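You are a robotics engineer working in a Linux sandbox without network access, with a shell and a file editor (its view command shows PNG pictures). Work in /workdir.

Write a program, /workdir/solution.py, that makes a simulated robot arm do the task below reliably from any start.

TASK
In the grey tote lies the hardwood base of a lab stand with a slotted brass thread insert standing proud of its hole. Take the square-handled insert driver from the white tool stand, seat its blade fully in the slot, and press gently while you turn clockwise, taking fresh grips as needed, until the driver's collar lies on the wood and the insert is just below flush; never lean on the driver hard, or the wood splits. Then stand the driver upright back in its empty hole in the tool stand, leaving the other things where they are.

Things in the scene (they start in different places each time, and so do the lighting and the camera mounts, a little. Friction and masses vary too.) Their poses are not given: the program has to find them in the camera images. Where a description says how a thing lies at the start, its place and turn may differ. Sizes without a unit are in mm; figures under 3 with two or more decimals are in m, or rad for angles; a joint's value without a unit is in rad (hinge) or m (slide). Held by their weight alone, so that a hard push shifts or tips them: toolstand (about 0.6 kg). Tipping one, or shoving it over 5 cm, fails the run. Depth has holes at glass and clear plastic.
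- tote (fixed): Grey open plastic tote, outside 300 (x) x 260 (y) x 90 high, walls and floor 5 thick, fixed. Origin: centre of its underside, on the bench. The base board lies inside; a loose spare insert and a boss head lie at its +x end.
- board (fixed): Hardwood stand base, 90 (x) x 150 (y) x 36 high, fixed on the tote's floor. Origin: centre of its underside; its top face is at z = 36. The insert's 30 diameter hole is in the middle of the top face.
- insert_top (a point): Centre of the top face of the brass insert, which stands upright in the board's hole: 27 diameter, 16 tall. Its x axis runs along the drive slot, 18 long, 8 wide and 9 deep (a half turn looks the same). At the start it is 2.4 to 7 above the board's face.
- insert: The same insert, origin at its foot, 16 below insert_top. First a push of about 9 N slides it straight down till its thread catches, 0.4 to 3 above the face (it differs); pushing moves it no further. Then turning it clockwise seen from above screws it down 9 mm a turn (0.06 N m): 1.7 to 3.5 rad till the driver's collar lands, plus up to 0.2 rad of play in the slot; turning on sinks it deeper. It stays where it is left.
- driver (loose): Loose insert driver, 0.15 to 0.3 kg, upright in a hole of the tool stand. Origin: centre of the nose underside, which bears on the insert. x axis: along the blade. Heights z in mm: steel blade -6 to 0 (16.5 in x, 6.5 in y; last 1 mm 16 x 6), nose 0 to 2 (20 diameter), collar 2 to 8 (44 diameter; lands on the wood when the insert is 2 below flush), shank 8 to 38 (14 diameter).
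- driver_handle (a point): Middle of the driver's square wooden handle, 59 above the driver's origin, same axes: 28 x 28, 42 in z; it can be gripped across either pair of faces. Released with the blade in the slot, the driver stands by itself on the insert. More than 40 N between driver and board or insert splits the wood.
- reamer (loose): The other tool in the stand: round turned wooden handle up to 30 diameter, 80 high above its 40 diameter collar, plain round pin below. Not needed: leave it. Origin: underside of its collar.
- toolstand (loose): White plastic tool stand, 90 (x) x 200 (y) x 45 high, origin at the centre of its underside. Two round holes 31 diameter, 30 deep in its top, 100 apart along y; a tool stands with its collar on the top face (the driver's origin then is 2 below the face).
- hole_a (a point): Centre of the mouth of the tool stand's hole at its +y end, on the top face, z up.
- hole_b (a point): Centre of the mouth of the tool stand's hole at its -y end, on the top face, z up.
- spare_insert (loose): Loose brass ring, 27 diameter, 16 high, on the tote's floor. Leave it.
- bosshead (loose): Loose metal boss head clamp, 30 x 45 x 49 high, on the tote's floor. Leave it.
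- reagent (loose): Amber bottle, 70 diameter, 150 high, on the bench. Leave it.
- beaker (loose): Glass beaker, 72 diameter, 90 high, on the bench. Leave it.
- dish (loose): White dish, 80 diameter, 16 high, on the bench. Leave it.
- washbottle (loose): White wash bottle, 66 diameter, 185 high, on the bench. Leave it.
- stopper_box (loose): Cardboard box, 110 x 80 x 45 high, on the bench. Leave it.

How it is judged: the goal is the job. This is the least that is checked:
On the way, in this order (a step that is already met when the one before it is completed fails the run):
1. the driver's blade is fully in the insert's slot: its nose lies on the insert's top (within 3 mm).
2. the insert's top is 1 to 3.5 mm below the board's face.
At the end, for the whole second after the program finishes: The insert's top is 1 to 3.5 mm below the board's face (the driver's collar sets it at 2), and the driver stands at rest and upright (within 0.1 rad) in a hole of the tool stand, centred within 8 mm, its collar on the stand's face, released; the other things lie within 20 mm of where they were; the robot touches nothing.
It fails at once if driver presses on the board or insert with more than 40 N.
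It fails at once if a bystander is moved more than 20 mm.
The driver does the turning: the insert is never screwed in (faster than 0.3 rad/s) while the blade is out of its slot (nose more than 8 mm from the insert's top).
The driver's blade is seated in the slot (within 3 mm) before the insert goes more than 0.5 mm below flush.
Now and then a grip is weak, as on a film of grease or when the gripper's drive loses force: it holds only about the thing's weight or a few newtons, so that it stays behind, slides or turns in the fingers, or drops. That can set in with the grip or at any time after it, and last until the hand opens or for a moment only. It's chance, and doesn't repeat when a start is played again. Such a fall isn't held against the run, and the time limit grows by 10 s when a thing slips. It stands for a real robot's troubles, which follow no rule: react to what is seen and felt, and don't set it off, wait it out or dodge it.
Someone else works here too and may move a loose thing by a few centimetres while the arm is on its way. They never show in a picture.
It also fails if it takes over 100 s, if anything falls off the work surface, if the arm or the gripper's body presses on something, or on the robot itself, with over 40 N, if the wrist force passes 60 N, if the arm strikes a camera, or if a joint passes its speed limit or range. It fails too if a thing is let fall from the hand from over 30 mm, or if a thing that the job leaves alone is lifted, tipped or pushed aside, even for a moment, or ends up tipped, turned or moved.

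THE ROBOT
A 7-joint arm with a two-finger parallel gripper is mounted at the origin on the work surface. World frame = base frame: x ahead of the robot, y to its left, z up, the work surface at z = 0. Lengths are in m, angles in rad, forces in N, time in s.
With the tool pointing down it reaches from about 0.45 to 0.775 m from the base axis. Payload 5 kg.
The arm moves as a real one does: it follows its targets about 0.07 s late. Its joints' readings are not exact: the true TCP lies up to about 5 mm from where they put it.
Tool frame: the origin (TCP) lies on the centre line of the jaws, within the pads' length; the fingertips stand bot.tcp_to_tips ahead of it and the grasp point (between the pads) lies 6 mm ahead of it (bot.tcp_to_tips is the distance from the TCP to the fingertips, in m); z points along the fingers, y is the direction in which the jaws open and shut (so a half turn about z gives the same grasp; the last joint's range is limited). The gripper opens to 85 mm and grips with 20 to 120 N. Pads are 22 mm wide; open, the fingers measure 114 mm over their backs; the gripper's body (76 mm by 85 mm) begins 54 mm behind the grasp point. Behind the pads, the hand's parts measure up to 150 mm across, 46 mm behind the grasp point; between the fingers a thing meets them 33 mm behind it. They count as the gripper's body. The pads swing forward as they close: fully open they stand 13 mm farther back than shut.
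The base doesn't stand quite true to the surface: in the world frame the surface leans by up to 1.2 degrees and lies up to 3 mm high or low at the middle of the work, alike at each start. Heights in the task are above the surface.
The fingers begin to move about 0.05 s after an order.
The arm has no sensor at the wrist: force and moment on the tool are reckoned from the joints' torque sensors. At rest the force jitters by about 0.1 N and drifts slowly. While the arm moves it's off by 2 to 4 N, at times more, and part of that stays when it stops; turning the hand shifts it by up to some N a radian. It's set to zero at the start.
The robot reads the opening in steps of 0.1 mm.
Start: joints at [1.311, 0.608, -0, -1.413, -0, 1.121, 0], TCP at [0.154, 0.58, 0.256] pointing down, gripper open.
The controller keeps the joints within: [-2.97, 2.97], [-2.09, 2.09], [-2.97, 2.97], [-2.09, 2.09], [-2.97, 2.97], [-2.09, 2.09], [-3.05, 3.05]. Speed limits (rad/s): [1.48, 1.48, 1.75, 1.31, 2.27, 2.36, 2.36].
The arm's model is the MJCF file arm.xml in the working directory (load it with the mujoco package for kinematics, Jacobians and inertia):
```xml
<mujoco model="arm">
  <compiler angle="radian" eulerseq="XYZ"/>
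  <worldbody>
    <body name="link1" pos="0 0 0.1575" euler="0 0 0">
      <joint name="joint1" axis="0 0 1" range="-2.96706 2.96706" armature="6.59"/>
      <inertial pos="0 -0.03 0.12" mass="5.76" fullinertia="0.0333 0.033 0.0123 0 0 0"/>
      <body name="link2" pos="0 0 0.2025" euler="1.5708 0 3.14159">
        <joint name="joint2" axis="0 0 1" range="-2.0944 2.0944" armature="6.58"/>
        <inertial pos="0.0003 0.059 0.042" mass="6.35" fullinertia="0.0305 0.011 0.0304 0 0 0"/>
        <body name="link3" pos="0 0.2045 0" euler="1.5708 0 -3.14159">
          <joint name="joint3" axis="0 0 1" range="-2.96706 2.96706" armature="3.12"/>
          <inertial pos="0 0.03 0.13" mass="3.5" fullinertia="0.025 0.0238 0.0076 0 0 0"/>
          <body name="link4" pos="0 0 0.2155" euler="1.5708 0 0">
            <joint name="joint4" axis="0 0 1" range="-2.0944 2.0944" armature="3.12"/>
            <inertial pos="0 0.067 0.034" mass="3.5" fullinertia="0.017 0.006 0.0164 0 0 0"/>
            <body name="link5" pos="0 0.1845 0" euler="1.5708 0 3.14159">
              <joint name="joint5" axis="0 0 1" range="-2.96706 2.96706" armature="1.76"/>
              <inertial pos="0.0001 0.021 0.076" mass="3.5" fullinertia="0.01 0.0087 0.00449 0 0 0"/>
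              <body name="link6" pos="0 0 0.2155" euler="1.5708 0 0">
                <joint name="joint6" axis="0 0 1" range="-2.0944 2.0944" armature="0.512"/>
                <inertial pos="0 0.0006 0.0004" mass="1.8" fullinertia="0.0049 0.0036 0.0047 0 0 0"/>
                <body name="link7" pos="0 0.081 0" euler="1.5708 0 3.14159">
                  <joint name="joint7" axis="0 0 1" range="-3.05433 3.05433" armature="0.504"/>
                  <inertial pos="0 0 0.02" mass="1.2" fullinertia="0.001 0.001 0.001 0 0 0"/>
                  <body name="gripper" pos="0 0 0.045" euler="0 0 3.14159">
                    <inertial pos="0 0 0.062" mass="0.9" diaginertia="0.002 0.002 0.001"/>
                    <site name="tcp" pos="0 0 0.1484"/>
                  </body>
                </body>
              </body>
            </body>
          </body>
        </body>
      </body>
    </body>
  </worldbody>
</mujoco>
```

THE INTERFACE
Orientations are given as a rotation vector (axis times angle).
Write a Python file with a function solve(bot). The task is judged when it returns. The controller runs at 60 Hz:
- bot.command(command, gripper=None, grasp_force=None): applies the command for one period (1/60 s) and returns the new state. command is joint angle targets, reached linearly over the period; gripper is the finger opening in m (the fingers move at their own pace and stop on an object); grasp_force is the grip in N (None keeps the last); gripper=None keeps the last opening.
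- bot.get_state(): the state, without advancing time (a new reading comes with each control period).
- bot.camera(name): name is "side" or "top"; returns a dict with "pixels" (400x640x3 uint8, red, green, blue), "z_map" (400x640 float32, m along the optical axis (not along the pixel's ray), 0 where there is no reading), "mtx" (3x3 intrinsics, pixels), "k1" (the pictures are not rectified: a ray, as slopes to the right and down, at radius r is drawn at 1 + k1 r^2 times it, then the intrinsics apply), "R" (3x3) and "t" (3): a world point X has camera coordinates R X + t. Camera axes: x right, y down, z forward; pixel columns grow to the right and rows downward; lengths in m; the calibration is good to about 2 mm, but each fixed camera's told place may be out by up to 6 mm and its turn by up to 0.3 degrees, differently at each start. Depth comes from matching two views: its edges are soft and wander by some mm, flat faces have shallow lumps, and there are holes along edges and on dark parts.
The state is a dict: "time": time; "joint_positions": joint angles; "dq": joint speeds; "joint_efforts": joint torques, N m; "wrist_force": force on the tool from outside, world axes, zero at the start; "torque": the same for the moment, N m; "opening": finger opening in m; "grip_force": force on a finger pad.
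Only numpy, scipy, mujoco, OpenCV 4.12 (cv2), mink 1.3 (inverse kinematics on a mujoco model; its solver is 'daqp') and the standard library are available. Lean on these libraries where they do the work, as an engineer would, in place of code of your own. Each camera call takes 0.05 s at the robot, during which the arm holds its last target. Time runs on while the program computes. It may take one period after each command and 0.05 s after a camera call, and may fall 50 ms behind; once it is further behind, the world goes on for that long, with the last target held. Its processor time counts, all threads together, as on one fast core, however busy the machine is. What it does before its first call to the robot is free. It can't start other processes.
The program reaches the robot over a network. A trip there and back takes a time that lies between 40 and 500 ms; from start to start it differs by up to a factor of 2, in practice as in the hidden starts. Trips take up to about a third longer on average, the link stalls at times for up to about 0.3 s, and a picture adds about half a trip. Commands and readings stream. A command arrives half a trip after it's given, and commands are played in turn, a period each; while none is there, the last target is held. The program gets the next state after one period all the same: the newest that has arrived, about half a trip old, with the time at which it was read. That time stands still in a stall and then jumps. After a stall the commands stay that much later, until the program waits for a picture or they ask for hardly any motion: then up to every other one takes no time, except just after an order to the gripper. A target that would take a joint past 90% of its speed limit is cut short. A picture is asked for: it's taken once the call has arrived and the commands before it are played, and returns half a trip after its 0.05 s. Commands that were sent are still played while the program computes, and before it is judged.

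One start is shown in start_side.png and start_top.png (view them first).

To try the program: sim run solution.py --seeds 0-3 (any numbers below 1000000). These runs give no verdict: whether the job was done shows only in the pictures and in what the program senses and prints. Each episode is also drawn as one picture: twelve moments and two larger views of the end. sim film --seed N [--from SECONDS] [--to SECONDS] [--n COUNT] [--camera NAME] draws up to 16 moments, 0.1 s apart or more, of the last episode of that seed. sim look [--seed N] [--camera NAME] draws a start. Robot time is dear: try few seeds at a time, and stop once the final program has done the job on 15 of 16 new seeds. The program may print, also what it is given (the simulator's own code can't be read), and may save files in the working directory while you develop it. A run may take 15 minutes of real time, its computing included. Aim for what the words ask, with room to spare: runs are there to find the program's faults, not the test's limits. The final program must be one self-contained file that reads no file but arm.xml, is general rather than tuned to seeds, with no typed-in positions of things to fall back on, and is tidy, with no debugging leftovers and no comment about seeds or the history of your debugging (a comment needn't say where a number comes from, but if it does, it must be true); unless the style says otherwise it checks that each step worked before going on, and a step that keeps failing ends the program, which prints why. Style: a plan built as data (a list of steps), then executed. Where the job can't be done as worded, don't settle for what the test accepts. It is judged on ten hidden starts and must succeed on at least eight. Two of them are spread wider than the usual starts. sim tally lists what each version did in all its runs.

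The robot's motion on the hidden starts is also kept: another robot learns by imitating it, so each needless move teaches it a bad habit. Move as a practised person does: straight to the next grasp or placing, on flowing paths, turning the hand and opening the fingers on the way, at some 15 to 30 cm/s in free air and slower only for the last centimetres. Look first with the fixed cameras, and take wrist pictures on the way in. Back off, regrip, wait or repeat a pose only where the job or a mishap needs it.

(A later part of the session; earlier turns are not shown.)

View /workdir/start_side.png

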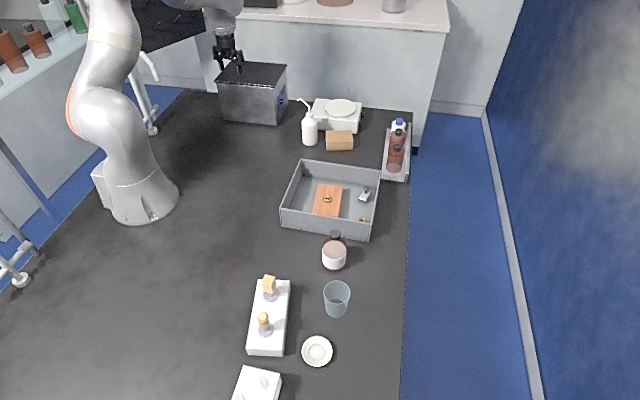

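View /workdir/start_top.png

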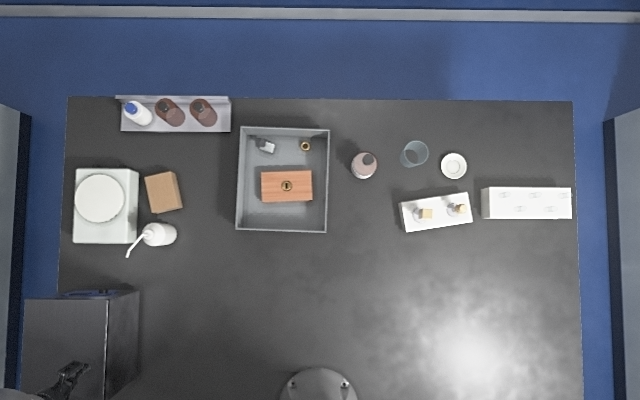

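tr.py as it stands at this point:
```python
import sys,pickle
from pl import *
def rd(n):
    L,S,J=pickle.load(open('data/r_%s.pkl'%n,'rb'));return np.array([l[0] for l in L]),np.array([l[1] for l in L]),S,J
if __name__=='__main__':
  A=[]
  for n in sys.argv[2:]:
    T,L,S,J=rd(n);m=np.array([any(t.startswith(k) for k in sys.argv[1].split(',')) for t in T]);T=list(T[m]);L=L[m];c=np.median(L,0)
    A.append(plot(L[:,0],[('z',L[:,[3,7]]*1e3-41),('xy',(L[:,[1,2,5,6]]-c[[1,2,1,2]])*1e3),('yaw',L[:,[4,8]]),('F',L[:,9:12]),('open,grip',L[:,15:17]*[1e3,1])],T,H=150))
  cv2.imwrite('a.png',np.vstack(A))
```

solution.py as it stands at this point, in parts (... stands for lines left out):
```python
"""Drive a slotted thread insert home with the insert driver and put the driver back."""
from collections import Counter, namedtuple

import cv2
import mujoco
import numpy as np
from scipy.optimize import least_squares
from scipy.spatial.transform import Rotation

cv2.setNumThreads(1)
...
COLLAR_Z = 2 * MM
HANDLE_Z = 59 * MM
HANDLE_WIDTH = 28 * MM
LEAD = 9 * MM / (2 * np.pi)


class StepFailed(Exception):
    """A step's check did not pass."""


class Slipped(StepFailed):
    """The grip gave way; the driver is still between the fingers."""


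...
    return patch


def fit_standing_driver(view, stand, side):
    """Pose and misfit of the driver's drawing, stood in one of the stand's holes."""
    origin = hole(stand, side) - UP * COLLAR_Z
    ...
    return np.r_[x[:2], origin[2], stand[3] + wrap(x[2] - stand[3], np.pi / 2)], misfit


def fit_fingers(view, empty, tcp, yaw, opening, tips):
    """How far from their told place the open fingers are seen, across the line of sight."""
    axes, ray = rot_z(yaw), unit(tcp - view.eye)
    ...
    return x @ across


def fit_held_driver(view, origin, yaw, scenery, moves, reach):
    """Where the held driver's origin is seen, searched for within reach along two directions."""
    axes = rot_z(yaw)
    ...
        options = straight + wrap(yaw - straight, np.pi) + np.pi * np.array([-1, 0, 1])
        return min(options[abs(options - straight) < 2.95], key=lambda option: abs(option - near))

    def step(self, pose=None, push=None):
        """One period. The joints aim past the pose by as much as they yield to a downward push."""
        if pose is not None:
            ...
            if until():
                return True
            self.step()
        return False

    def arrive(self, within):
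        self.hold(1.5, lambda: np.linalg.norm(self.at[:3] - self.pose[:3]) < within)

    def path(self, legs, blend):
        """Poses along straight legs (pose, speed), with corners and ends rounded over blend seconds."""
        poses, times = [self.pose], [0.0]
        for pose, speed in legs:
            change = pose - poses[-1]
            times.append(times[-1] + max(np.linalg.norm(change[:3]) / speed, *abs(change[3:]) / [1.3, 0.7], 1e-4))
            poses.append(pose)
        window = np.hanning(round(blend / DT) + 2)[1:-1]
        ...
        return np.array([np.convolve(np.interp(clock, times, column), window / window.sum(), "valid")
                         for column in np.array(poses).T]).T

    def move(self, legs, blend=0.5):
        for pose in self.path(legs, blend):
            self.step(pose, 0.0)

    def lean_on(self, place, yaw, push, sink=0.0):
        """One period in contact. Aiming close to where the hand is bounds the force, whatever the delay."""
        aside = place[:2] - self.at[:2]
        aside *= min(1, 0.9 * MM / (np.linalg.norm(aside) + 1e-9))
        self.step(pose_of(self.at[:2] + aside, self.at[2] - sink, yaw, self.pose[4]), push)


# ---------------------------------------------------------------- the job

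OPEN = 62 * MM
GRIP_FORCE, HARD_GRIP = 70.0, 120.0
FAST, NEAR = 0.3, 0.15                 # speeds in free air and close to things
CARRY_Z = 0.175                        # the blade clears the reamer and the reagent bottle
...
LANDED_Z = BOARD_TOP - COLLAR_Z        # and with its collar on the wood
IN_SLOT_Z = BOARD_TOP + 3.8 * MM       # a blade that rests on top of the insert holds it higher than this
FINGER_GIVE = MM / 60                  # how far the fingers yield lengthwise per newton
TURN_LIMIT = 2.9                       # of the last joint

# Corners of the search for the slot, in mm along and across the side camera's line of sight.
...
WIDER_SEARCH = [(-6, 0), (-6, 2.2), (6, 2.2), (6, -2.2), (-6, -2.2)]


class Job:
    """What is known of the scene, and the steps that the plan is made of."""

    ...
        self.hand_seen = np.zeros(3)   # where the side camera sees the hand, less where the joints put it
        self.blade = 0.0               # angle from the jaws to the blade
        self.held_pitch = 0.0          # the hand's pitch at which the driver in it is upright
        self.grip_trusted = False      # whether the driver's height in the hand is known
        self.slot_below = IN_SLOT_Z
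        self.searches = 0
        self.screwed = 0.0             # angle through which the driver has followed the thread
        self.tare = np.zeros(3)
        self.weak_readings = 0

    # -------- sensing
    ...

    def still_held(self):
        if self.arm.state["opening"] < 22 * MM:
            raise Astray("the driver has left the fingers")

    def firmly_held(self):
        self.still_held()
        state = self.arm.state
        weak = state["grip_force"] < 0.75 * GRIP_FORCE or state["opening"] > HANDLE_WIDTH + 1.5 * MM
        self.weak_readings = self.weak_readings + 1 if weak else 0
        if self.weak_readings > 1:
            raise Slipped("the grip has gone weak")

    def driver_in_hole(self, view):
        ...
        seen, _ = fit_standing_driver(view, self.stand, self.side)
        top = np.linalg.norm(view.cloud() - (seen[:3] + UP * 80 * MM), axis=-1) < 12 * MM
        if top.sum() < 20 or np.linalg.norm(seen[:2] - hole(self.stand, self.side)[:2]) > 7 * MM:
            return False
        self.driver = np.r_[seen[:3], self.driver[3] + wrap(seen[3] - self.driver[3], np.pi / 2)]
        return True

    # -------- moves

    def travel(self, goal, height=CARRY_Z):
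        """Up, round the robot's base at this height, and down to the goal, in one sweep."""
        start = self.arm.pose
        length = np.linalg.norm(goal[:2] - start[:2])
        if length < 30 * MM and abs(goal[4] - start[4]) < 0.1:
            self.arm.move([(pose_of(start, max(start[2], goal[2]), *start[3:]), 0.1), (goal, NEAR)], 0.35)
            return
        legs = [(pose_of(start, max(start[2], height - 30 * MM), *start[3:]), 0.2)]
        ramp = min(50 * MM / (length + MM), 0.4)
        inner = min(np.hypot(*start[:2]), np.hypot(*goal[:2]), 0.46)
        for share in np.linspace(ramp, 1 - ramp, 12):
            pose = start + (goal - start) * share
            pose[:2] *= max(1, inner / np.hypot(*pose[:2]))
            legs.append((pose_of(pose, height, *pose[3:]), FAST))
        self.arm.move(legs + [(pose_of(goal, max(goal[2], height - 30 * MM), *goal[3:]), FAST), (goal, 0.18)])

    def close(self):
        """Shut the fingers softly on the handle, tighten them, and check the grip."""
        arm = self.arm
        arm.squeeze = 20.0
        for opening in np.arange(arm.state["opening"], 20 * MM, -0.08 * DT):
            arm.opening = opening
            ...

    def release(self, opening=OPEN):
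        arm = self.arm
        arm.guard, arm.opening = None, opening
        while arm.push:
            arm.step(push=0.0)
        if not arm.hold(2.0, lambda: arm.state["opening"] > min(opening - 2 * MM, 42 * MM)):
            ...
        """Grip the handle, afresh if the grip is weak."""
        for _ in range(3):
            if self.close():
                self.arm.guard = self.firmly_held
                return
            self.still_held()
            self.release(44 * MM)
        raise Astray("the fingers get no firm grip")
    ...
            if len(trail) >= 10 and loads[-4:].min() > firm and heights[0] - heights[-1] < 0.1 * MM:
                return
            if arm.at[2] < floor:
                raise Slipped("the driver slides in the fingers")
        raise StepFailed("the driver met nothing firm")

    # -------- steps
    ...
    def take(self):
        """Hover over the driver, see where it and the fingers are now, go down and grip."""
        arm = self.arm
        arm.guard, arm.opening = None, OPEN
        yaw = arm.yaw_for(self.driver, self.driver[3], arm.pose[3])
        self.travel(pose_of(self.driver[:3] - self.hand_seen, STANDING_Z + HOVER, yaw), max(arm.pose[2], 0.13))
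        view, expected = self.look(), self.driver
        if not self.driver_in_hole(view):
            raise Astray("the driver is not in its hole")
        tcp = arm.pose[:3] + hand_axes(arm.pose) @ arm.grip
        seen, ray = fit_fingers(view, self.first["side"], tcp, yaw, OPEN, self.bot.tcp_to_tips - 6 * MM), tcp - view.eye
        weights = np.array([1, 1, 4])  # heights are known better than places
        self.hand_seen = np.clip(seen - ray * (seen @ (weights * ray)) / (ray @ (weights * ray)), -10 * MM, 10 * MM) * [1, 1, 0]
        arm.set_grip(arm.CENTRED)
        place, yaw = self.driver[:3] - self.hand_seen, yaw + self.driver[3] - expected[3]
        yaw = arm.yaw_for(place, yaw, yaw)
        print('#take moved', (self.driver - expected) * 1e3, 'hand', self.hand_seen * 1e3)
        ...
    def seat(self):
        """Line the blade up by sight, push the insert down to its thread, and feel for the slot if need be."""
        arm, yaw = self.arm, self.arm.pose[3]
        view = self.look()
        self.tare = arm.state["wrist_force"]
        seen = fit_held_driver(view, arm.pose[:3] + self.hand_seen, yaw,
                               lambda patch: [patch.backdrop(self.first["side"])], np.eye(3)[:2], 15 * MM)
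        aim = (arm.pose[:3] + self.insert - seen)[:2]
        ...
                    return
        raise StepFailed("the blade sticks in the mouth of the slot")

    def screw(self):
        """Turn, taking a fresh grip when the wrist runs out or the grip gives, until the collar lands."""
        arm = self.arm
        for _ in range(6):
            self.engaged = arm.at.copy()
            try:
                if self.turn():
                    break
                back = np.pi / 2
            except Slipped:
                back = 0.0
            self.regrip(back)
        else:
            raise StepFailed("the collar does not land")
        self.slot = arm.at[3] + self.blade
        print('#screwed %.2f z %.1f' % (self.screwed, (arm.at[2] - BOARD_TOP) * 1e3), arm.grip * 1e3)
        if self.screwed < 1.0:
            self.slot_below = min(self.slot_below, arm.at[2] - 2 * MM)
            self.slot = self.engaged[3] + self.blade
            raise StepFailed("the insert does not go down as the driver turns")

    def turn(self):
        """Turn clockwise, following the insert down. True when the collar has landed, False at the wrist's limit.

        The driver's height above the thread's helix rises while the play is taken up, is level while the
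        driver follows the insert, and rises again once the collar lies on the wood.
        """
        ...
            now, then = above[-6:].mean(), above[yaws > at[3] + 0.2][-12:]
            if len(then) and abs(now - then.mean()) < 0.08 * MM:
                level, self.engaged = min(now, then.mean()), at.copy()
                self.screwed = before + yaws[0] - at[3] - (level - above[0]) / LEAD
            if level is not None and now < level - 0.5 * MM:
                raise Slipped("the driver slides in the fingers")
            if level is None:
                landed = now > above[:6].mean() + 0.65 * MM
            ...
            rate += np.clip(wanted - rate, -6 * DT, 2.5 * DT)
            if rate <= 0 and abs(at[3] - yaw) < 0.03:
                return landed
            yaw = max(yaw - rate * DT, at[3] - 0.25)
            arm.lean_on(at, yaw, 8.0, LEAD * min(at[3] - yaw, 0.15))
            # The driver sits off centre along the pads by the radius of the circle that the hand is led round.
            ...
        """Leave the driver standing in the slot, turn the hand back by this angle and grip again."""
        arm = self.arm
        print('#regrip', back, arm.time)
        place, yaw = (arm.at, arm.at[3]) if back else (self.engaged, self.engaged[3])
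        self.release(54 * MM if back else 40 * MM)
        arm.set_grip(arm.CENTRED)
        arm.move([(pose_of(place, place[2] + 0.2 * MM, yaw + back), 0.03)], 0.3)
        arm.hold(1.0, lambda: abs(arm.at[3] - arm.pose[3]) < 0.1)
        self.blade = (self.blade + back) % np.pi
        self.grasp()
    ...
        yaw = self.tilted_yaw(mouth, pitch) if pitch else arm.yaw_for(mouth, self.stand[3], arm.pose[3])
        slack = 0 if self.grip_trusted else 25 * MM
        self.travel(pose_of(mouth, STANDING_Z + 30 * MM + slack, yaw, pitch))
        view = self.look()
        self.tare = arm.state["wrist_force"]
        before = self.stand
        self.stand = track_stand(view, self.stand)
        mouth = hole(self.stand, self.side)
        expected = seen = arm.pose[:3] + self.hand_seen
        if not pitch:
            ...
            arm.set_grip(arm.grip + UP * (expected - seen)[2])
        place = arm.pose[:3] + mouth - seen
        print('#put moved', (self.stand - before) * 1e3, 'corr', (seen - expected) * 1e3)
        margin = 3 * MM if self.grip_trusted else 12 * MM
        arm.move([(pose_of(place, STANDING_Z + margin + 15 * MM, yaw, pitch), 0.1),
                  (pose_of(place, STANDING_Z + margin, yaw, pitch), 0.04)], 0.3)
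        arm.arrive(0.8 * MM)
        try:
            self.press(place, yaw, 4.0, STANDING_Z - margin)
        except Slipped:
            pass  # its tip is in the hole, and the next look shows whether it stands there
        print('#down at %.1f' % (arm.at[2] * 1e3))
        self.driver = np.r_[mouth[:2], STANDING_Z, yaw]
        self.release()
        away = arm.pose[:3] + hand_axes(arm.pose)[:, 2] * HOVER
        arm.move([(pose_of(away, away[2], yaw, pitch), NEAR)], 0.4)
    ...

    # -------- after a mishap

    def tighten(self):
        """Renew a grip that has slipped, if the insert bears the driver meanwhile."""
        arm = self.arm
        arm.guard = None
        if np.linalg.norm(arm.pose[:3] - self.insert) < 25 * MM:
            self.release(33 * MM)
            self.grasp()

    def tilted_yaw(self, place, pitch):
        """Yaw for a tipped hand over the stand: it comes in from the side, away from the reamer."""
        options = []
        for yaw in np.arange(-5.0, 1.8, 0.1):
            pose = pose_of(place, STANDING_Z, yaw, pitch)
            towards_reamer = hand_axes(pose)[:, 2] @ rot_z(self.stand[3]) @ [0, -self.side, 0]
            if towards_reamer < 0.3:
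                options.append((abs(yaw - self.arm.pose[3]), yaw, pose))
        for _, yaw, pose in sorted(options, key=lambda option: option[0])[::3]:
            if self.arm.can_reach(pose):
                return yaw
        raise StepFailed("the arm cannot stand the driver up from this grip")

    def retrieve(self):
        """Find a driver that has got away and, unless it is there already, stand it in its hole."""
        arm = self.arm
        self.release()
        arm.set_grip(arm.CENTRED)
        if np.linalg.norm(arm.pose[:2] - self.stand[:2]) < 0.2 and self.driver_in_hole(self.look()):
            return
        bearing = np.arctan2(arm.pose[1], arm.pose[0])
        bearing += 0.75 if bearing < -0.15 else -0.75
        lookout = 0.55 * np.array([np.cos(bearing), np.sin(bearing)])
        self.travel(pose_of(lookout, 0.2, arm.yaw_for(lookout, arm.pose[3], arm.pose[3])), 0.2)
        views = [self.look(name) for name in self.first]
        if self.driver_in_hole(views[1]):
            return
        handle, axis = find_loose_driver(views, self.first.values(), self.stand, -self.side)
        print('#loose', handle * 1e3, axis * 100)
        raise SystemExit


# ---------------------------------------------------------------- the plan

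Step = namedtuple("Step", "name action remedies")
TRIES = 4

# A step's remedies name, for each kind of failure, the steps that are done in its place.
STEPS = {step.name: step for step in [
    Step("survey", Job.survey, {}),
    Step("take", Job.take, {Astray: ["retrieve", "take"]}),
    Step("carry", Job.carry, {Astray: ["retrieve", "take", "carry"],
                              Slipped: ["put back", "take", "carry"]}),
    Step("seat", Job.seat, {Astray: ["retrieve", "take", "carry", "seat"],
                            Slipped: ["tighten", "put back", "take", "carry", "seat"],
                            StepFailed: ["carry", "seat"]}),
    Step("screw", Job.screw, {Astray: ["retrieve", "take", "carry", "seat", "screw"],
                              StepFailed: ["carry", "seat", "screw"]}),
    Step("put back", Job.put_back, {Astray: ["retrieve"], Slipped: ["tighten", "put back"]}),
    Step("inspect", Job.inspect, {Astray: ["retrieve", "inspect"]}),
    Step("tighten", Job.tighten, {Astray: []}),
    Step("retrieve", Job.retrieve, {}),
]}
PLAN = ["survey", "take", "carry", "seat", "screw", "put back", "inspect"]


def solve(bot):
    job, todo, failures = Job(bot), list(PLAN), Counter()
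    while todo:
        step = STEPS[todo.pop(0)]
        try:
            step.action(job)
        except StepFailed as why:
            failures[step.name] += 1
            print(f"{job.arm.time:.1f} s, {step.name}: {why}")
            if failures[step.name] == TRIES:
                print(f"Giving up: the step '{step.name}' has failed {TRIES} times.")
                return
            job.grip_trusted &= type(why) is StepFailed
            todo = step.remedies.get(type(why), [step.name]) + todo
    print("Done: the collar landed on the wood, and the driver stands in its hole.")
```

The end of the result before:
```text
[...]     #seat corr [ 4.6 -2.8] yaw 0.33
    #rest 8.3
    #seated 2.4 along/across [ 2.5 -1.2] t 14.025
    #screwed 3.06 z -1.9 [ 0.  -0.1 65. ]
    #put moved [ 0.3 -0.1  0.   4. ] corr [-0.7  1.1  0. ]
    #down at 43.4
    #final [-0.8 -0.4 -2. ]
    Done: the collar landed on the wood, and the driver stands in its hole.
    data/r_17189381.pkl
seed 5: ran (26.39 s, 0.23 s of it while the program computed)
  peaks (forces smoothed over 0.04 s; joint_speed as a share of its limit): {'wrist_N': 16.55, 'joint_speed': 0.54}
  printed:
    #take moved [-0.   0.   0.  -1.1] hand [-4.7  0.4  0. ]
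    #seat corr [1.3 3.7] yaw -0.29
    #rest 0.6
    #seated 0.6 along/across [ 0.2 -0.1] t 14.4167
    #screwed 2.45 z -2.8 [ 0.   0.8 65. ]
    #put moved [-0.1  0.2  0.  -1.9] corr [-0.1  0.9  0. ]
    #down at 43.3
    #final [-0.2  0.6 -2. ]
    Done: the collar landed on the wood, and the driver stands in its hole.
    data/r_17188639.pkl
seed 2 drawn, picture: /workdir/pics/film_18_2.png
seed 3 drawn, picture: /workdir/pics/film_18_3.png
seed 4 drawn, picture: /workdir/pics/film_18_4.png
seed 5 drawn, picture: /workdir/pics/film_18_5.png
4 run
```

```bash
cd /workdir; export OMP_NUM_THREADS=1 OPENBLAS_NUM_THREADS=1; cat > v7.py <<'E'
from tr import *
from solution import *
import glob,re,time
np.set_printoptions(precision=1,suppress=True,linewidth=200)
A=[]
for f in sorted(glob.glob('data/r_*'))[-int(sys.argv[1]):]:
    T,L,S,J=rd(f[7:-4]);v0=View(S[1][3],J['cams']['side']);p=S[2][2];v=View(S[2][3],J['cams']['side'])
    tcp,yaw,op,tips=p[:3]+UP*.065,p[3],.062,.019;t=time.time()
    d=fit_fingers(v,v0,tcp,yaw,op,tips);print(f,d*1e3,round(time.time()-t,2))
    c=v.project(tcp-UP*.01).round();im=cv2.resize(cv2.getRectSubPix(v.rgb,(71,51),tuple(c)),None,fx=5,fy=5,interpolation=0)[...,::-1].copy()
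    for s in(1,-1):
        h=cv2.convexHull(np.int32((v.project(block(tcp+d+rot_z(yaw)[:,0]*s*(op+.0075)/2,rot_z(yaw),(.0075,.022),-tips,.02))-c+[35.5,25.5])*5));cv2.polylines(im,[h],True,(0,255,0))
    A.append(im)
while len(A)%4:A.append(A[0]*0)
cv2.imwrite('a.png',np.vstack([np.hstack(A[i:i+4]) for i in range(0,len(A),4)]))
E
python v7.py 8
```

View /workdir/a.png

```text
data/r_16635619.pkl [-0.4  2.2  1.8] 0.02
data/r_16635656.pkl [-2.6  4.   4.4] 0.02
data/r_17185966.pkl [ 5.5  0.5 -1.8] 0.02
data/r_17188639.pkl [-4.4 -0.2  1.3] 0.02
data/r_17189381.pkl [-5.   1.4  3.3] 0.02
data/r_17192424.pkl [3.6 3.  0.8] 0.02
```

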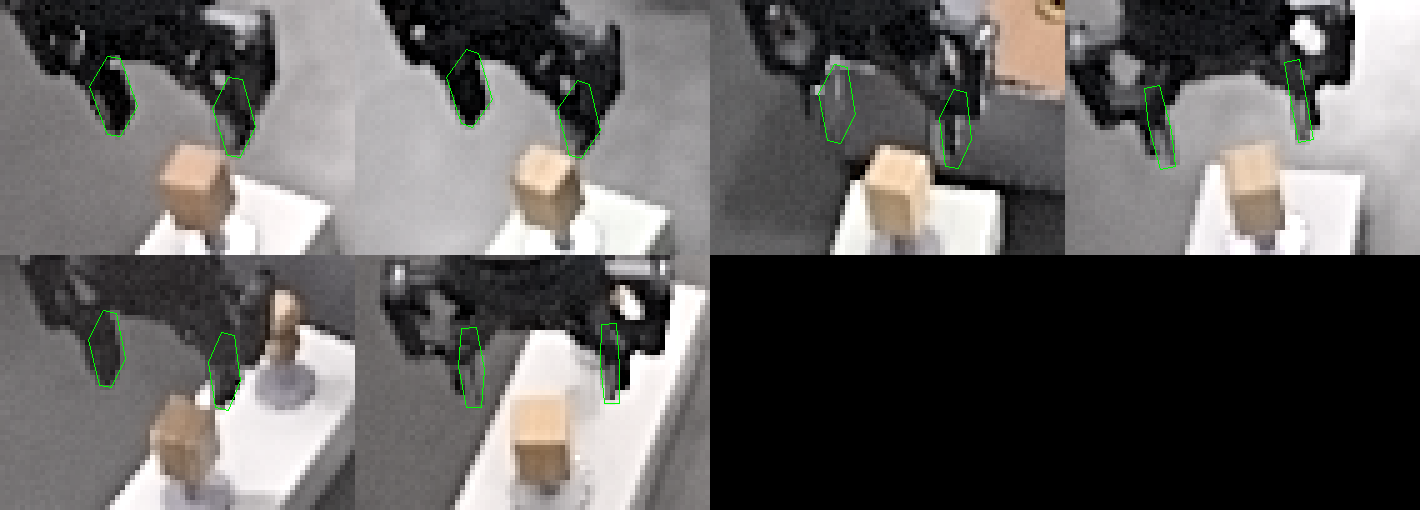

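```bash
cd /workdir; export OMP_NUM_THREADS=1 OPENBLAS_NUM_THREADS=1; cat > v8.py <<'E'
from tr import *
from solution import *
import glob
np.set_printoptions(precision=1,suppress=True,linewidth=200)
D=[]
for f in sorted(glob.glob('data/r_*')):
    T,L,S,J=rd(f[7:-4]);v0=View(S[1][3],J['cams']['side']);p=S[2][2];v=View(S[2][3],J['cams']['side'])
    tcp,ax=p[:3]+UP*.065,rot_z(p[3])
    out=block(tcp,ax,(.17,.03),-.035,.04);pa=Patch(v,out,0);use=pa.inside(out)>0
    dark=np.clip((0.85-v.ycc[pa.window][...,0]/(v0.ycc[pa.window][...,0]+1))/0.35,0,1)
    near=cv2.dilate(np.uint8(~(v.cloud()[pa.window][...,2]<.135)),np.ones((5,5)))
    r=unit(tcp-v.eye);ri=unit(np.cross(r,UP));D.append((pa,use,(dark*near).ravel(),tcp,ax,np.array([ri,np.cross(ri,r)])))
def sil(d,x,g):
    pa,use,dk,tcp,ax,ac=d;o=tcp+x@ac*MM
    parts=[[(31,-19,11),(38.5,-19,11),(31,20,11),(38.5,20,11)],[(38,g[0],g[1]),(45.5,g[0],g[1]),(38,25,g[1]),(45.5,25,g[1])],
      [(g[2],g[3],g[4]),(g[5],g[6],g[7]),(g[8],g[9],g[10]),(g[8],75,g[10]),(0,g[11],g[12]),(0,90,g[12])]]
    return np.max([pa.cover(o+np.array([(s*a,k*w,z) for a,z,w in P for k in(1,-1)])*MM@ax.T) for P in parts for s in(1,-1)]+[pa.cover(np.vstack([o+RING*.04+UP*z for z in(g[13]*MM,.14)]))],0)
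g0=np.array([0,8,31,20,15,55,20,12,68,55,12,55,19,70.])
def res(y): return np.concatenate([(sil(d,y[14+2*i:16+2*i],y[:14])-d[2])[d[1]] for i,d in enumerate(D)]+[(y[:14]-g0)*.1])
def jac(y): return np.array([(res(y+e*.3)-res(y-e*.3))/.6 for e in np.eye(len(y))]).T
y=least_squares(res,np.r_[g0,np.zeros(2*len(D))],jac).x;print(y[:14]);A=[]
for i,d in enumerate(D):
    x=y[14+2*i:16+2*i];print(x@d[5]);s=sil(d,x,y[:14]);im=(np.dstack([d[1]*.3,s,d[2]]).reshape(*d[0].shape,3)*255).astype('u1');A.append(cv2.resize(im,(500,330),interpolation=0))
cv2.imwrite('a.png',np.vstack([np.hstack(A[:3]),np.hstack(A[3:6])]))
E
python v8.py
```

View /workdir/a.png

```text
[-11.5   5.5  31.3  27.4  13.7  60.3  22.9  13.   67.4  52.7   8.3  69.6  20.4  81.4]
[-2.1  2.9  3.3]
[-3.6  4.3  5.1]
[-3.9  1.8  3. ]
[-5.3  1.3  2.5]
[-6.6  1.8  4.2]
[1.7 5.8 2.9]
```

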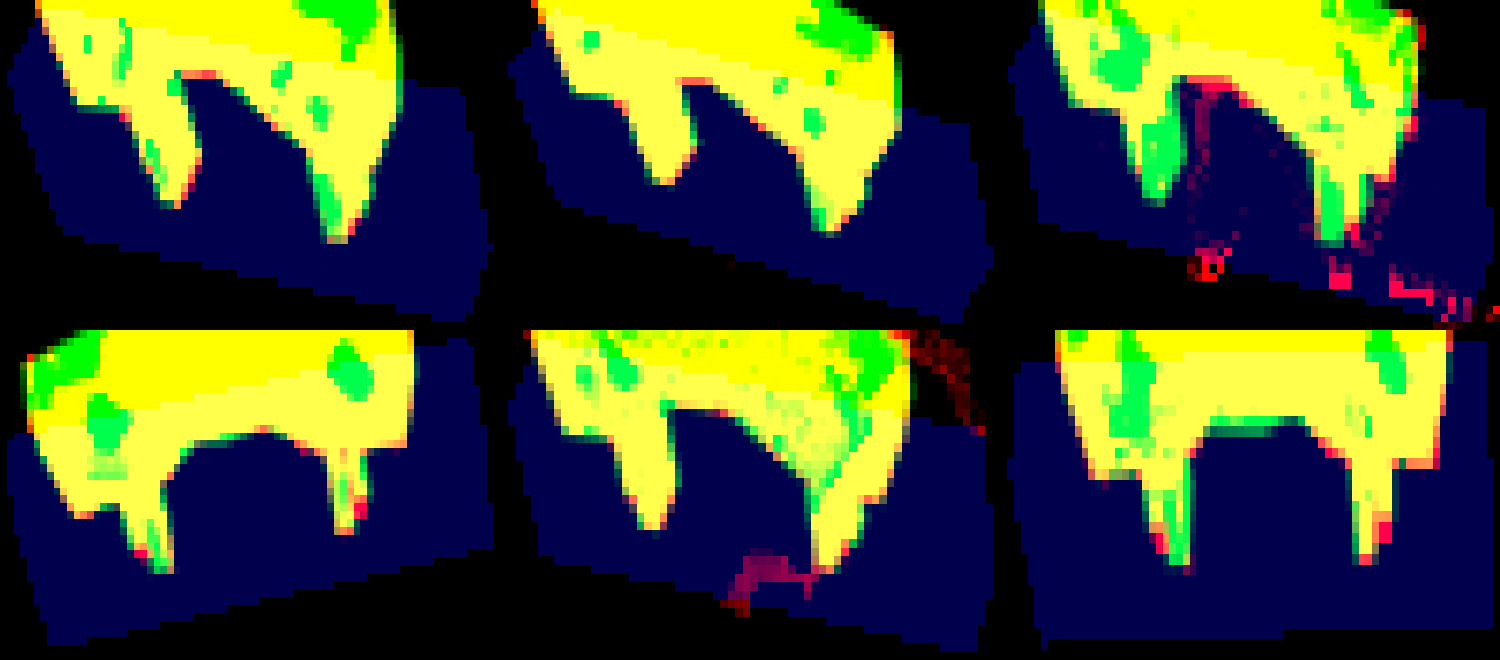

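```bash
cd /workdir; export OMP_NUM_THREADS=1 OPENBLAS_NUM_THREADS=1
cat > ed.py <<'E'
class F:
    def __init__(s,n): s.n=n;s.s=open(n).read()
    def r(s,a,b):
        assert s.s.count(a)==1,(s.s.count(a),a);s.s=s.s.replace(a,b)
    def cut(s,a,b,new):
        i=s.s.index(a);j=s.s.index(b,i);s.s=s.s[:i]+new+s.s[j:]
    def w(s): open(s.n,'w').write(s.s)
E
python - <<'E'
from ed import F
v=F('p1_vision.py')
v.cut('def fit_fingers','def fit_held_driver','''def sight_hand(view, empty, tcp, yaw):
    """How far from its told place the open hand is seen; it is dark against the picture without it."""
    axes = rot_z(yaw)
    outline = block(tcp, axes, (0.17, 0.03), -0.035, 0.04)
    patch = Patch(view, outline, 0)
    dark = np.clip((0.85 - view.ycc[patch.window][..., 0] / (empty.ycc[patch.window][..., 0] + 1)) / 0.35, 0, 1)
    high = cv2.dilate(np.uint8(~(view.cloud()[patch.window][..., 2] < tcp[2] - 35 * MM)), np.ones((5, 5)))
    seen, use = (dark * high).ravel(), patch.inside(outline) > 0
    parts = [np.array([[side * x, edge * y, z] for x, y, z in part for edge in (1, -1)]) * MM @ axes.T
             for part in HAND_OUTLINE for side in (1, -1)]

    def misfit(shift):
        drawn = np.max([patch.cover(tcp + shift * MM + part) for part in parts], 0)
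        return np.r_[(drawn - seen)[use], shift * [0.08, 0.08, 0.2]]  # heights are known better than places

    def slopes(shift):
        return np.array([misfit(shift + d) - misfit(shift - d) for d in np.eye(3) / 2]).T

    starts = [np.array([x, y, 0.0]) for x in (-8, 0, 8) for y in (-8, 0, 8)]
    start = min(starts, key=lambda shift: (misfit(shift) ** 2).sum())
    return least_squares(misfit, start, slopes, max_nfev=8).x * [MM, MM, 0]


''')
v.r('''LEAD = 9 * MM / (2 * np.pi)
''','''LEAD = 9 * MM / (2 * np.pi)

# The opening for a grasp, and corners of the pad, finger and knuckles at that opening, in mm from the TCP:
# along the jaws, along the pads and up; mirrored in the first two.
OPEN = 62 * MM
HAND_OUTLINE = [[(31, 11, -17), (38.5, 11, -17), (31, 11, 22), (38.5, 11, 22)],
                [(38, 6, -8), (45.5, 6, -8), (38, 6, 28), (45.5, 6, 28)],
                [(31, 14, 30), (60, 13, 25), (67, 8, 55), (67, 8, 77), (0, 20, 72), (0, 38, 88)]]
''')
v.w()
a=F('p2_arm.py')
a.r("/ [1.3, 0.7]","/ [1.3, 0.6]")
a.cut('    def move(','    def lean_on','''    def move(self, legs, blend=0.5):
        """Follow the legs; if the guard raises an alarm, brake along them and pass it on."""
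        path = self.path(legs, blend)
        for index, pose in enumerate(path):
            try:
                self.step(pose, 0.0)
            except StepFailed:
                self.guard = None
                for later in index + np.cumsum(np.linspace(1, 0, 16)):
                    self.step([np.interp(later, np.arange(len(path)), column) for column in path.T], 0.0)
                raise

''')
a.r('''    def step(self''','''    def can_reach(self, pose, height):
        """Whether the hand can tip over at this height and then go down to the pose, its wrist well bent."""
        bearing = np.arctan2(pose[1], pose[0])
        q = np.array([bearing, 0.6, 0, -1.5, 0, 1.05, np.clip(bearing - pose[3] - np.pi / 2, -3, 3)])
        way = [pose_of(pose, height, pose[3], pitch) for pitch in np.linspace(0, pose[4], 5)] + [pose]
        q = self.joints_for(way[0], q)[0]
        for goal in way:
            q, _, missed = self.joints_for(goal, q)
            if missed > MM or q[5] < 0.45 or q[3] > -0.5:
                return False
        return True

    def step(self''')
a.w()
j=F('p3_job.py')
j.r("OPEN = 62 * MM\n","")
j.r("3.8 * MM  ","4.3 * MM  ")
j.cut('''        tcp = arm.pose[:3] + hand_axes''','''        place, yaw = self.driver''','''        self.hand_seen = sight_hand(view, self.first["side"], arm.pose[:3] + arm.grip, yaw)
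''')
j.r('''        arm.guard, arm.opening = None, OPEN
''','''        arm.guard, arm.opening = None, OPEN
        arm.set_grip(arm.CENTRED)
''')
j.r('''        self.grip_trusted = False ''','''        self.holding = False
        self.grip_trusted = False ''')
j.r('''        self.tare = np.zeros(3)
''','''        self.engaged = None            # its last pose that is known to be on the thread
        self.landed = False
        self.tare = np.zeros(3)
''')
j.r('''            raise Astray("the driver has left''','''            self.holding = False
            raise Astray("the driver has left''')
j.r('''            raise Slipped("the grip has gone weak")''','''            self.arm.squeeze = HARD_GRIP
            raise Slipped("the grip has gone weak")''')
j.cut('''        legs = [(pose_of(start, max''','''    def close''','''        legs = [(pose_of(start, max(start[2], height - 30 * MM), *start[3:]), 0.2)]
        if abs(start[4]) > 0.1:
            legs.append((pose_of(start, height, start[3]), NEAR))
        ramp = min(50 * MM / (length + MM), 0.4)
        inner = min(np.hypot(*start[:2]), np.hypot(*goal[:2]), 0.46 + np.hypot(*self.arm.grip[:2]))
        for share in np.linspace(ramp, 1 - ramp, 12):
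            pose = start + (goal - start) * share
            legs.append((pose_of(pose * max(1, inner / np.hypot(*pose[:2])), height, pose[3]), FAST))
        if abs(goal[4]) > 0.1:
            legs.append((pose_of(goal, height, goal[3]), FAST))
        self.arm.move(legs + [(pose_of(goal, max(goal[2], height - 30 * MM), *goal[3:]), FAST), (goal, 0.18)])

''')
j.r("abs(goal[4] - start[4]) < 0.1:","abs(goal[4]) + abs(start[4]) < 0.1:")
j.r("        arm.guard, arm.opening = None, opening\n","        arm.guard, arm.opening, self.holding = None, opening, False\n")
j.r("                self.arm.guard = self.firmly_held\n","                self.arm.guard, self.holding = self.firmly_held, True\n")
j.cut('''    def screw(''','''        The driver's height above''','''    def screw(self):
        """Turn, taking a fresh grip when the wrist runs out or the grip gives, until the collar lands."""
        arm, self.landed = self.arm, False
        for _ in range(6):
            self.engaged = arm.at.copy()
            try:
                on_thread = self.turn()
            except Slipped:
                self.regrip(0.0)
            else:
                if not on_thread:
                    raise Slipped("the hand sinks faster than the thread")
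                if not self.landed:
                    self.regrip(np.pi / 2)
            if self.landed:
                break
        print('#screwed %.2f z %.1f' % (self.screwed, (arm.at[2] - BOARD_TOP) * 1e3), arm.grip * 1e3)
        if not self.landed or self.screwed < 1.0 or arm.at[2] > LANDED_Z + 3.5 * MM:
            self.slot_below = min(self.slot_below, arm.at[2] + self.screwed * LEAD - 2 * MM)
            raise StepFailed("the insert does not go down as the driver turns")

    def turn(self):
        """Turn clockwise until the collar lands or the wrist runs out; False if the hand sinks too fast.

''')
j.r('''                self.screwed = before''','''                self.slot = at[3] + self.blade + 0.05
                self.screwed = before''')
j.cut('''                raise Slipped("the driver slides in the fingers")
            if level is None''','''            yaw = max(''','''                return False
            if level is None:
                self.landed = now > above[:6].mean() + 0.55 * MM
            else:
                self.landed = now > level + (0.17 if self.screwed > 1.2 else 0.55) * MM
            wanted = 0.0 if self.landed or arm.q[6] > TURN_LIMIT else 0.9 if self.screwed < 1.0 else 0.6
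            rate += np.clip(wanted - rate, -6 * DT, 2.5 * DT)
            if rate <= 0 and abs(at[3] - yaw) < 0.03:
                return True
''')
j.cut('''        place, yaw = (arm.at''','''        arm.hold(1.0, lambda: abs''','''        arm.guard = None
        arm.hold(1.0, lambda: abs(arm.at[3] - arm.pose[3]) < 0.02)
        # A handle that has lagged behind the hand pries the jaws apart.
        lag = max(0, np.arcsin(min(arm.state["opening"] / HANDLE_WIDTH / np.sqrt(2), 1)) - np.pi / 4)
        place, yaw = arm.at if back else self.engaged, arm.at[3] + lag
        further = max(0, self.engaged[3] - yaw - 0.05)
        self.screwed += further
        self.release(54 * MM if back else 42 * MM)
        arm.set_grip(arm.CENTRED)
        arm.move([(pose_of(place, self.engaged[2] - further * LEAD + 0.2 * MM, yaw + back), 0.03)], 0.3)
''')
j.cut('''        self.still_held()
        if not self.grip_trusted''','''        view = self.look()
        self.tare = arm.state["wrist_force"]
        before''','''        if not self.holding:
            return
        arm.guard = self.firmly_held if self.grip_trusted else self.still_held
        mouth = hole(self.stand, self.side) - self.hand_seen
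        yaw = self.tipped_yaw(pitch) if pitch else arm.yaw_for(mouth, self.stand[3], arm.pose[3])
        slack = 0 if self.grip_trusted else 25 * MM
        height = STANDING_Z + 30 * MM + slack
        if np.linalg.norm(arm.pose[:2] - mouth[:2]) < 7 * MM and not pitch and arm.pose[2] < height:
            yaw = arm.pose[3]
        else:
            self.travel(pose_of(mouth, height, yaw, pitch))
''')
j.r('''        before = self.stand
        self.stand = track_stand(view, self.stand)
        mouth''','''        before = self.stand #DBG
        self.stand = track_stand(view, self.stand)
        mouth''')
j.cut('''        margin = 3 * MM if''','''        except Slipped:
            pass''','''        slow = STANDING_Z + (2.5 if self.grip_trusted else 8) * MM
        arm.move([(pose_of(place, min(arm.pose[2], slow + 15 * MM), yaw, pitch), 0.1),
                  (pose_of(place, min(arm.pose[2], slow), yaw, pitch), 0.04)], 0.3)
        arm.arrive(0.8 * MM)
        try:
            self.press(place, yaw, 4.0, STANDING_Z - (8 if pitch else 3) * MM)
''')
j.r("STANDING_Z, yaw]\n","STANDING_Z, self.stand[3] if pitch else yaw]\n")
j.cut('''    def tighten''','''

# ---------------------------------------------------------------- the plan''','''    def tighten(self):
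        """Let the insert bear a driver that is slipping, and grip it afresh between barely opened fingers."""
        arm = self.arm
        arm.guard = self.still_held
        with suppress(Slipped):
            self.press(arm.pose, arm.pose[3], 4.0, IN_SLOT_Z)
        self.release(34 * MM)
        self.grasp()

    def tipped_yaw(self, pitch):
        """A yaw at which the hand, tipped so far, can set the driver in its hole; None if there is none."""
        mouth = hole(self.stand, self.side)
        things = self.first["top"].cloud(2).reshape(-1, 3)
        things = things[(things[:, 2] < 0.19) & (np.linalg.norm(things[:, :2] - self.stand[:2], axis=1) > 0.1)]
        things = np.vstack([things] + [hole(self.stand, -self.side) + RING * 20 * MM + UP * z for z in (0.05, 0.07, 0.09)])
        for yaw in sorted(np.arange(-5.0, 1.8, 0.25), key=lambda yaw: abs(yaw - self.arm.pose[3])):
            pose = pose_of(mouth, STANDING_Z, yaw, pitch)
            if hand_fits(things, pose, self.arm.grip) and self.arm.can_reach(pose, CARRY_Z):
                return yaw
        return None

    def retrieve(self):
        """Find a driver that has got away and, unless it stands in its hole, pick it up."""
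        arm = self.arm
        self.release()
        arm.set_grip(arm.CENTRED)
        if np.linalg.norm(arm.pose[:2] - self.stand[:2]) < 0.2 and self.driver_in_hole(self.look()):
            return
        bearing = np.arctan2(arm.pose[1], arm.pose[0])
        bearing += 0.75 if bearing < -0.1 else -0.75
        lookout = 0.55 * np.array([np.cos(bearing), np.sin(bearing)])
        self.travel(pose_of(lookout, 0.2, arm.yaw_for(lookout, arm.pose[3], arm.pose[3])), 0.2)
        top, side = views = [self.look(name) for name in self.first]
        with suppress(StepFailed):  # the arm may hide the stand
            if self.driver_in_hole(side):
                return
        handle, axis = find_loose_driver(views, self.first.values(), self.stand, -self.side)
        print('#loose', handle * 1e3, axis * 100, arm.time)
        things = np.vstack([view.cloud(2).reshape(-1, 3) for view in views])
        things = things[(things[:, 2] > 12 * MM) & (things[:, 2] < 0.19)]
        things = things[np.minimum(*driver_distance(things, handle, axis)) > 9 * MM]
        self.pick_up(top, things, handle, axis)
        if self.held_pitch and self.tipped_yaw(self.held_pitch) is None:
            self.lay_down(things)
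            raise Astray("the driver needs another grip to be stood up")

    def pick_up(self, top, things, handle, axis):
        """Grip the handle with the hand tipped as far along the driver as the room and the reach allow."""
        arm, origin = self.arm, handle - axis * HANDLE_Z
        tilt, heading = np.arccos(axis[2]), np.arctan2(axis[1], axis[0])
        if tilt < 0.25:
            tilt, axis = 0.0, UP
            seen, _ = fit_upright_driver(top, handle - UP * HANDLE_Z, lambda patch: [patch.backdrop(self.first["top"])])
            origin = seen[:3]
            options = [(seen[3] + k * np.pi / 2, 0.0, 1) for k in range(-4, 3)]
        else:
            pitches = [tilt] * (tilt < 0.9) + [pitch for pitch in (0.85, 0.65, 0.4, 0.0, -0.3) if pitch < tilt]
            options = [(heading + sign * np.pi / 2 + k * 2 * np.pi, pitch, sign)
                       for pitch in pitches for sign in (1, -1) for k in (-1, 0, 1)]
        for yaw, pitch, sign in sorted(options, key=lambda option: (-option[1], abs(option[0] - arm.pose[3]))):
            pose = pose_of(origin - self.hand_seen, origin[2], yaw, sign * pitch)
            axes = hand_axes(pose)
            # On a lying handle the pads grip high, which keeps the fingertips off the ground.
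            arm.set_grip((axis * HANDLE_Z + UP * 10 * MM * (tilt > 1)) @ axes + UP * 6 * MM)
            before = pose + np.r_[axes[:, 2] * 55 * MM, 0, 0]
            if hand_fits(things - self.hand_seen, pose, arm.grip) and all(arm.can_reach(p, CARRY_Z) for p in (before, pose)):
                break
        else:
            raise StepFailed("the driver lies where the hand cannot get at it")
        print('#pick', yaw, sign * pitch)
        arm.opening = 50 * MM
        self.travel(before)
        arm.move([(pose, 0.08)], 0.35)
        self.grasp()
        arm.guard, self.held_pitch = self.still_held, sign * (pitch - tilt)

    def lay_down(self, things):
        """Lay the driver on the most open part of the bench, across the arm's reach."""
        arm = self.arm
        spots = np.array([[r * np.cos(a), r * np.sin(a)] for r in (0.47, 0.52, 0.57) for a in np.arange(-1.0, 0.3, 0.05)])
        spot = spots[KDTree(things[:, :2]).query(spots, 4)[0][:, -1].argmax()]
        lying = np.sign(self.held_pitch) * (abs(self.held_pitch) - LYING_TILT)
        pose = pose_of(spot, 32 * MM, arm.yaw_for(spot, np.arctan2(spot[1], spot[0]), arm.pose[3]), lying)
        pose[:2] -= (hand_axes(pose) @ arm.grip)[:2]
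        self.travel(pose)
        arm.arrive(0.3 * MM)
        self.tare = arm.state["wrist_force"]
        self.press(pose, pose[3], 4.0, 10 * MM)
''')
j.r('''        try:
            self.press(place, yaw, 4.0, STANDING_Z - (8 if pitch else 3) * MM)
        except Slipped:
            pass  # its tip is in the hole, and the next look shows whether it stands there
''','''        with suppress(Slipped):  # its tip is in the hole, and the next look shows whether it stands there
            self.press(place, yaw, 4.0, STANDING_Z - (8 if pitch else 3) * MM)
''')
j.r('''TURN_LIMIT =''','''LYING_TILT = 1.68                      # of a driver that rests on its collar's rim and its handle's end
TURN_LIMIT =''')
j.r('''class Job:''','''def hand_fits(things, pose, grip):
    """Whether the half open hand and the wrist keep clear of these points."""
    x, y, z = ((things - pose[:3]) @ hand_axes(pose) - grip).T / MM
    hit = [(abs(x) < wide) & (abs(y) < deep) & (z > start)
           for wide, deep, start in ((39, 13, -18), (72, 24, 18), (50, 50, 50), (80, 80, 140))]
    return np.any(hit, 0).sum() < 3


class Job:''')
j.cut('''STEPS = {''','''PLAN =''','''FETCH = ["retrieve", "put back"]
STEPS = {step.name: step for step in [
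    Step("survey", Job.survey, {}),
    Step("take", Job.take, {Astray: FETCH + ["take"]}),
    Step("carry", Job.carry, {Astray: FETCH + ["take", "carry"],
                              Slipped: ["put back", "take", "carry"]}),
    Step("seat", Job.seat, {Astray: FETCH + ["take", "carry", "seat"],
                            Slipped: ["tighten", "put back", "take", "carry", "seat"],
                            StepFailed: ["carry", "seat"]}),
    Step("screw", Job.screw, {Astray: FETCH + ["take", "carry", "seat", "screw"],
                              Slipped: ["tighten", "put back", "take", "carry", "seat", "screw"],
                              StepFailed: ["carry", "seat", "screw"]}),
    Step("put back", Job.put_back, {Astray: FETCH}),
    Step("inspect", Job.inspect, {Astray: FETCH + ["inspect"]}),
    Step("tighten", Job.tighten, {Astray: ["retrieve"]}),
    Step("retrieve", Job.retrieve, {}),
]}
''')
j.w()
v=F('p1_vision.py')
v.cut('def fit_standing_driver','def sight_hand','''def fit_upright_driver(view, origin, scenery):
    """Pose (x, y, z, yaw) and misfit of the drawing of an upright driver near this origin."""
    patch = around_driver(view, origin, 30 * MM, 80 * MM)
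    behind = scenery(patch)

    def draw(x):
        return driver_solids(patch, np.r_[x[:2], origin[2]], rot_z(x[2])) + behind

    start = best_start(patch, draw, [np.r_[origin[:2], yaw] for yaw in np.arange(6) * np.pi / 12])
    x, misfit = patch.fit(draw, start, [0.2 * MM, 0.2 * MM, 0.02], 8)
    return np.r_[x[:2], origin[2], x[2]], misfit


def fit_standing_driver(view, stand, side):
    """The same for a driver in one of the stand's holes, with the yaw closest to the stand's."""
    pose, misfit = fit_upright_driver(view, hole(stand, side) - UP * COLLAR_Z, lambda patch: stand_solids(patch, stand))
    return np.r_[pose[:3], stand[3] + wrap(pose[3] - stand[3], np.pi / 2)], misfit


''')
v.r("namedtuple\n","namedtuple\nfrom contextlib import suppress\n")
v.r("from scipy.spatial.transform","from scipy.spatial import KDTree\nfrom scipy.spatial.transform")
v.w()
j=F('p3_job.py');j.r("[tilt] * (tilt < 0.9)","[tilt] * int(tilt < 0.9)");j.w()
E
cat > mk.sh <<'E'
cat p1_vision.py p2_arm.py p3_job.py | grep -v -e "print('#" -e '#DBG' > solution.py; cat p1_vision.py p2_arm.py p3_job.py p9_dev.py > x.py; python -c "import x,solution"
E
sh mk.sh; python - <<'E'
from tr import *
from solution import *
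import glob,time
for f in sorted(glob.glob('data/r_*')):
    T,L,S,J=rd(f[7:-4]);v0=View(S[1][3],J['cams']['side']);p=S[2][2];v=View(S[2][3],J['cams']['side']);t=time.time()
    print((sight_hand(v,v0,p[:3]+UP*.065,p[3])*1e3).round(1),time.time()-t)
E
sim run x.py --seeds 6-13 | grep -v drawn | tee out.txt
```

```text
[-1.5  2.8  0. ] 0.03627657890319824
[-3.4  4.7  0. ] 0.03313040733337402
[-6.5  5.6 -0. ] 0.03063511848449707
[-5.2  1.2  0. ] 0.03282642364501953
[-5.8  1.   0. ] 0.0288541316986084
[3.1 2.4 0. ] 0.02718520164489746
seed 6: ran (68.95 s, 0.21 s of it while the program computed)
  peaks (forces smoothed over 0.04 s; joint_speed as a share of its limit): {'wrist_N': 20.23, 'joint_speed': 0.56}
  printed:
    #take moved [  0.5   0.5   0.  -20.2] hand [ 2.3 -1.1  0. ]
    #seat corr [8.8 4. ] yaw -0.88
    #rest 7.0
    24.0 s, seat: the blade does not find the slot
    #seat corr [2.2 4.2] yaw 0.69
    #rest 7.1
    38.0 s, seat: the blade does not find the slot
    #seat corr [8.  4.9] yaw -0.88
    #rest 6.9
    #seated 1.2 along/across [-6.2  0.8] t 58.0083
    #screwed 1.84 z -1.4 [ 0.   5.3 65. ]
    #put moved [-0.  -0.   0.  -0.2] corr [-1.   4.1  0. ]
    #down at 43.2
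    #final [-4.   1.6 -2. ]
    Done: the collar landed on the wood, and the driver stands in its hole.
    data/r_17914398.pkl
seed 7: ran (27.71 s, 0.16 s of it while the program computed)
  peaks (forces smoothed over 0.04 s; joint_speed as a share of its limit): {'wrist_N': 18.97, 'joint_speed': 0.56}
  printed:
    #take moved [ -0.1   0.4   0.  -17.7] hand [-8.2  4.8 -0. ]
    #seat corr [-3.   6.5] yaw -0.50
    #rest 6.1
    #seated 0.9 along/across [-1.7 -1.5] t 16.7167
    #screwed 2.05 z -1.9 [ 0.  -3.4 65. ]
    #put moved [ 0.1  0.   0.  -0.6] corr [ 2.4 -2.7  0. ]
    #down at 43.2
    #final [ 0.6 -0.1 -2. ]
    Done: the collar landed on the wood, and the driver stands in its hole.
    data/r_17869950.pkl
seed 8: ran (27.09 s, 0.15 s of it while the program computed)
  peaks (forces smoothed over 0.04 s; joint_speed as a share of its limit): {'wrist_N': 18.13, 'joint_speed': 0.55}
  printed:
    #take moved [-0.   0.3  0.  -3.7] hand [-3.9  3.2 -0. ]
    #seat corr [-0.2  1.3] yaw 0.01
    #rest 7.8
    #seated 1.9 along/across [ 2.3 -0.2] t 15.1833
    #screwed 2.43 z -1.5 [ 0.  -4.2 65. ]
    #put moved [ 0.1  0.   0.  -1. ] corr [ 1.7 -3.   0. ]
    #down at 43.2
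    #final [-1.8 -1.7 -2. ]
    Done: the collar landed on the wood, and the driver stands in its hole.
    data/r_17868976.pkl
seed 9: ran (75.42 s, 0.16 s of it while the program computed)
  peaks (forces smoothed over 0.04 s; joint_speed as a share of its limit): {'wrist_N': 18.24, 'joint_speed': 0.59}
  printed:
    #take moved [-0.1  0.   0.   0.7] hand [-0.8  2.9  0. ]
    #seat corr [3.8 1.8] yaw -0.01
    #rest 5.2
    22.4 s, seat: the blade does not find the slot
    #seat corr [1.6 2. ] yaw 1.56
    #rest 5.2
    36.5 s, seat: the blade does not find the slot
    #seat corr [2.8 2.6] yaw -0.01
    #rest 5.2
    55.5 s, seat: the blade sticks in the mouth of the slot
    #seat corr [2.7 2.5] yaw -0.01
    #rest 5.2
    73.9 s, seat: the blade sticks in the mouth of the slot
    Giving up: the step 'seat' has failed 4 times.
    data/r_17920394.pkl
seed 10: ran (25.94 s, 0.2 s of it while the program computed)
  peaks (forces smoothed over 0.04 s; joint_speed as a share of its limit): {'wrist_N': 19.78, 'joint_speed': 0.67}
  printed:
    #take moved [0.3 0.1 0.  5.9] hand [-2.   6.2  0. ]
    #seat corr [3.5 0.8] yaw 0.19
    #rest 0.1
    #seated 0.1 along/across [ 0.1 -0.5] t 14.3167
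    #screwed 2.49 z -3.3 [ 0.  -2.6 65. ]
    #put moved [ 0.   0.1  0.  -1. ] corr [ 0.4 -2.2  0. ]
    #down at 43.3
    #final [-3.3  0.3 -2. ]
    Done: the collar landed on the wood, and the driver stands in its hole.
    data/r_17903923.pkl
seed 11: ran (94.4 s, 0.27 s of it while the program computed)
  peaks (forces smoothed over 0.04 s; joint_speed as a share of its limit): {'wrist_N': 18.61, 'joint_speed': 0.68}
  printed:
    #take moved [  0.8  -2.2   0.  460.5] hand [-8.3  4.5  0. ]
    9.2 s, take: the fingers get no firm grip
    #take moved [ -1.5  -1.    0.  222. ] hand [-9.3  4.3  0. ]
    #seat corr [-5.7  3.5] yaw -1.56
    #rest 7.2
    28.8 s, seat: the blade does not find the slot
    #seat corr [-1.4 -0.3] yaw 0.01
    #rest 7.1
    42.3 s, seat: the blade does not find the slot
    #seat corr [-5.1  1.9] yaw -1.56
    #rest 7.2
    68.7 s, seat: the blade does not find the slot
    #seat corr [-1.4 -0.2] yaw 0.01
    #rest 7.2
    92.9 s, seat: the blade does not find the slot
    Giving up: the step 'seat' has failed 4 times.
    data/r_17981699.pkl
seed 12: ran (26.73 s, 0.16 s of it while the program computed)
  peaks (forces smoothed over 0.04 s; joint_speed as a share of its limit): {'wrist_N': 17.61, 'joint_speed': 0.57}
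  printed:
    #take moved [ -0.   -0.1   0.  -13.4] hand [-8.8 10.7  0. ]
    #seat corr [-4.5  4.6] yaw -0.69
    #rest 6.4
    #seated 0.7 along/across [ 1.7 -0.9] t 15.225
    #screwed 2.04 z -2.2 [ 0.  -7.6 65. ]
    #put moved [-0.2  0.1  0.   0.1] corr [ 2.3 -5.5  0. ]
    #down at 43.3
    #final [-0.9 -0.8 -2. ]
    Done: the collar landed on the wood, and the driver stands in its hole.
    data/r_17939338.pkl
seed 13: ran (29.19 s, 0.13 s of it while the program computed)
  peaks (forces smoothed over 0.04 s; joint_speed as a share of its limit): {'wrist_N': 18.08, 'joint_speed': 0.59}
  printed:
    #take moved [-0.  -0.   0.   3.2] hand [-2.9  2.6  0. ]
    #seat corr [0.9 2. ] yaw -0.51
    #rest 6.8
    #seated 0.9 along/across [ 2.8 -0.5] t 16.5333
    #screwed 2.27 z -2.3 [ 0.  -0.3 65. ]
    #put moved [ 0.1  0.   0.  -2.1] corr [1.3 1.1 0. ]
    #down at 43.3
    #final [-0.5  0.2 -2. ]
    Done: the collar landed on the wood, and the driver stands in its hole.
    data/r_17951331.pkl
8 run
```

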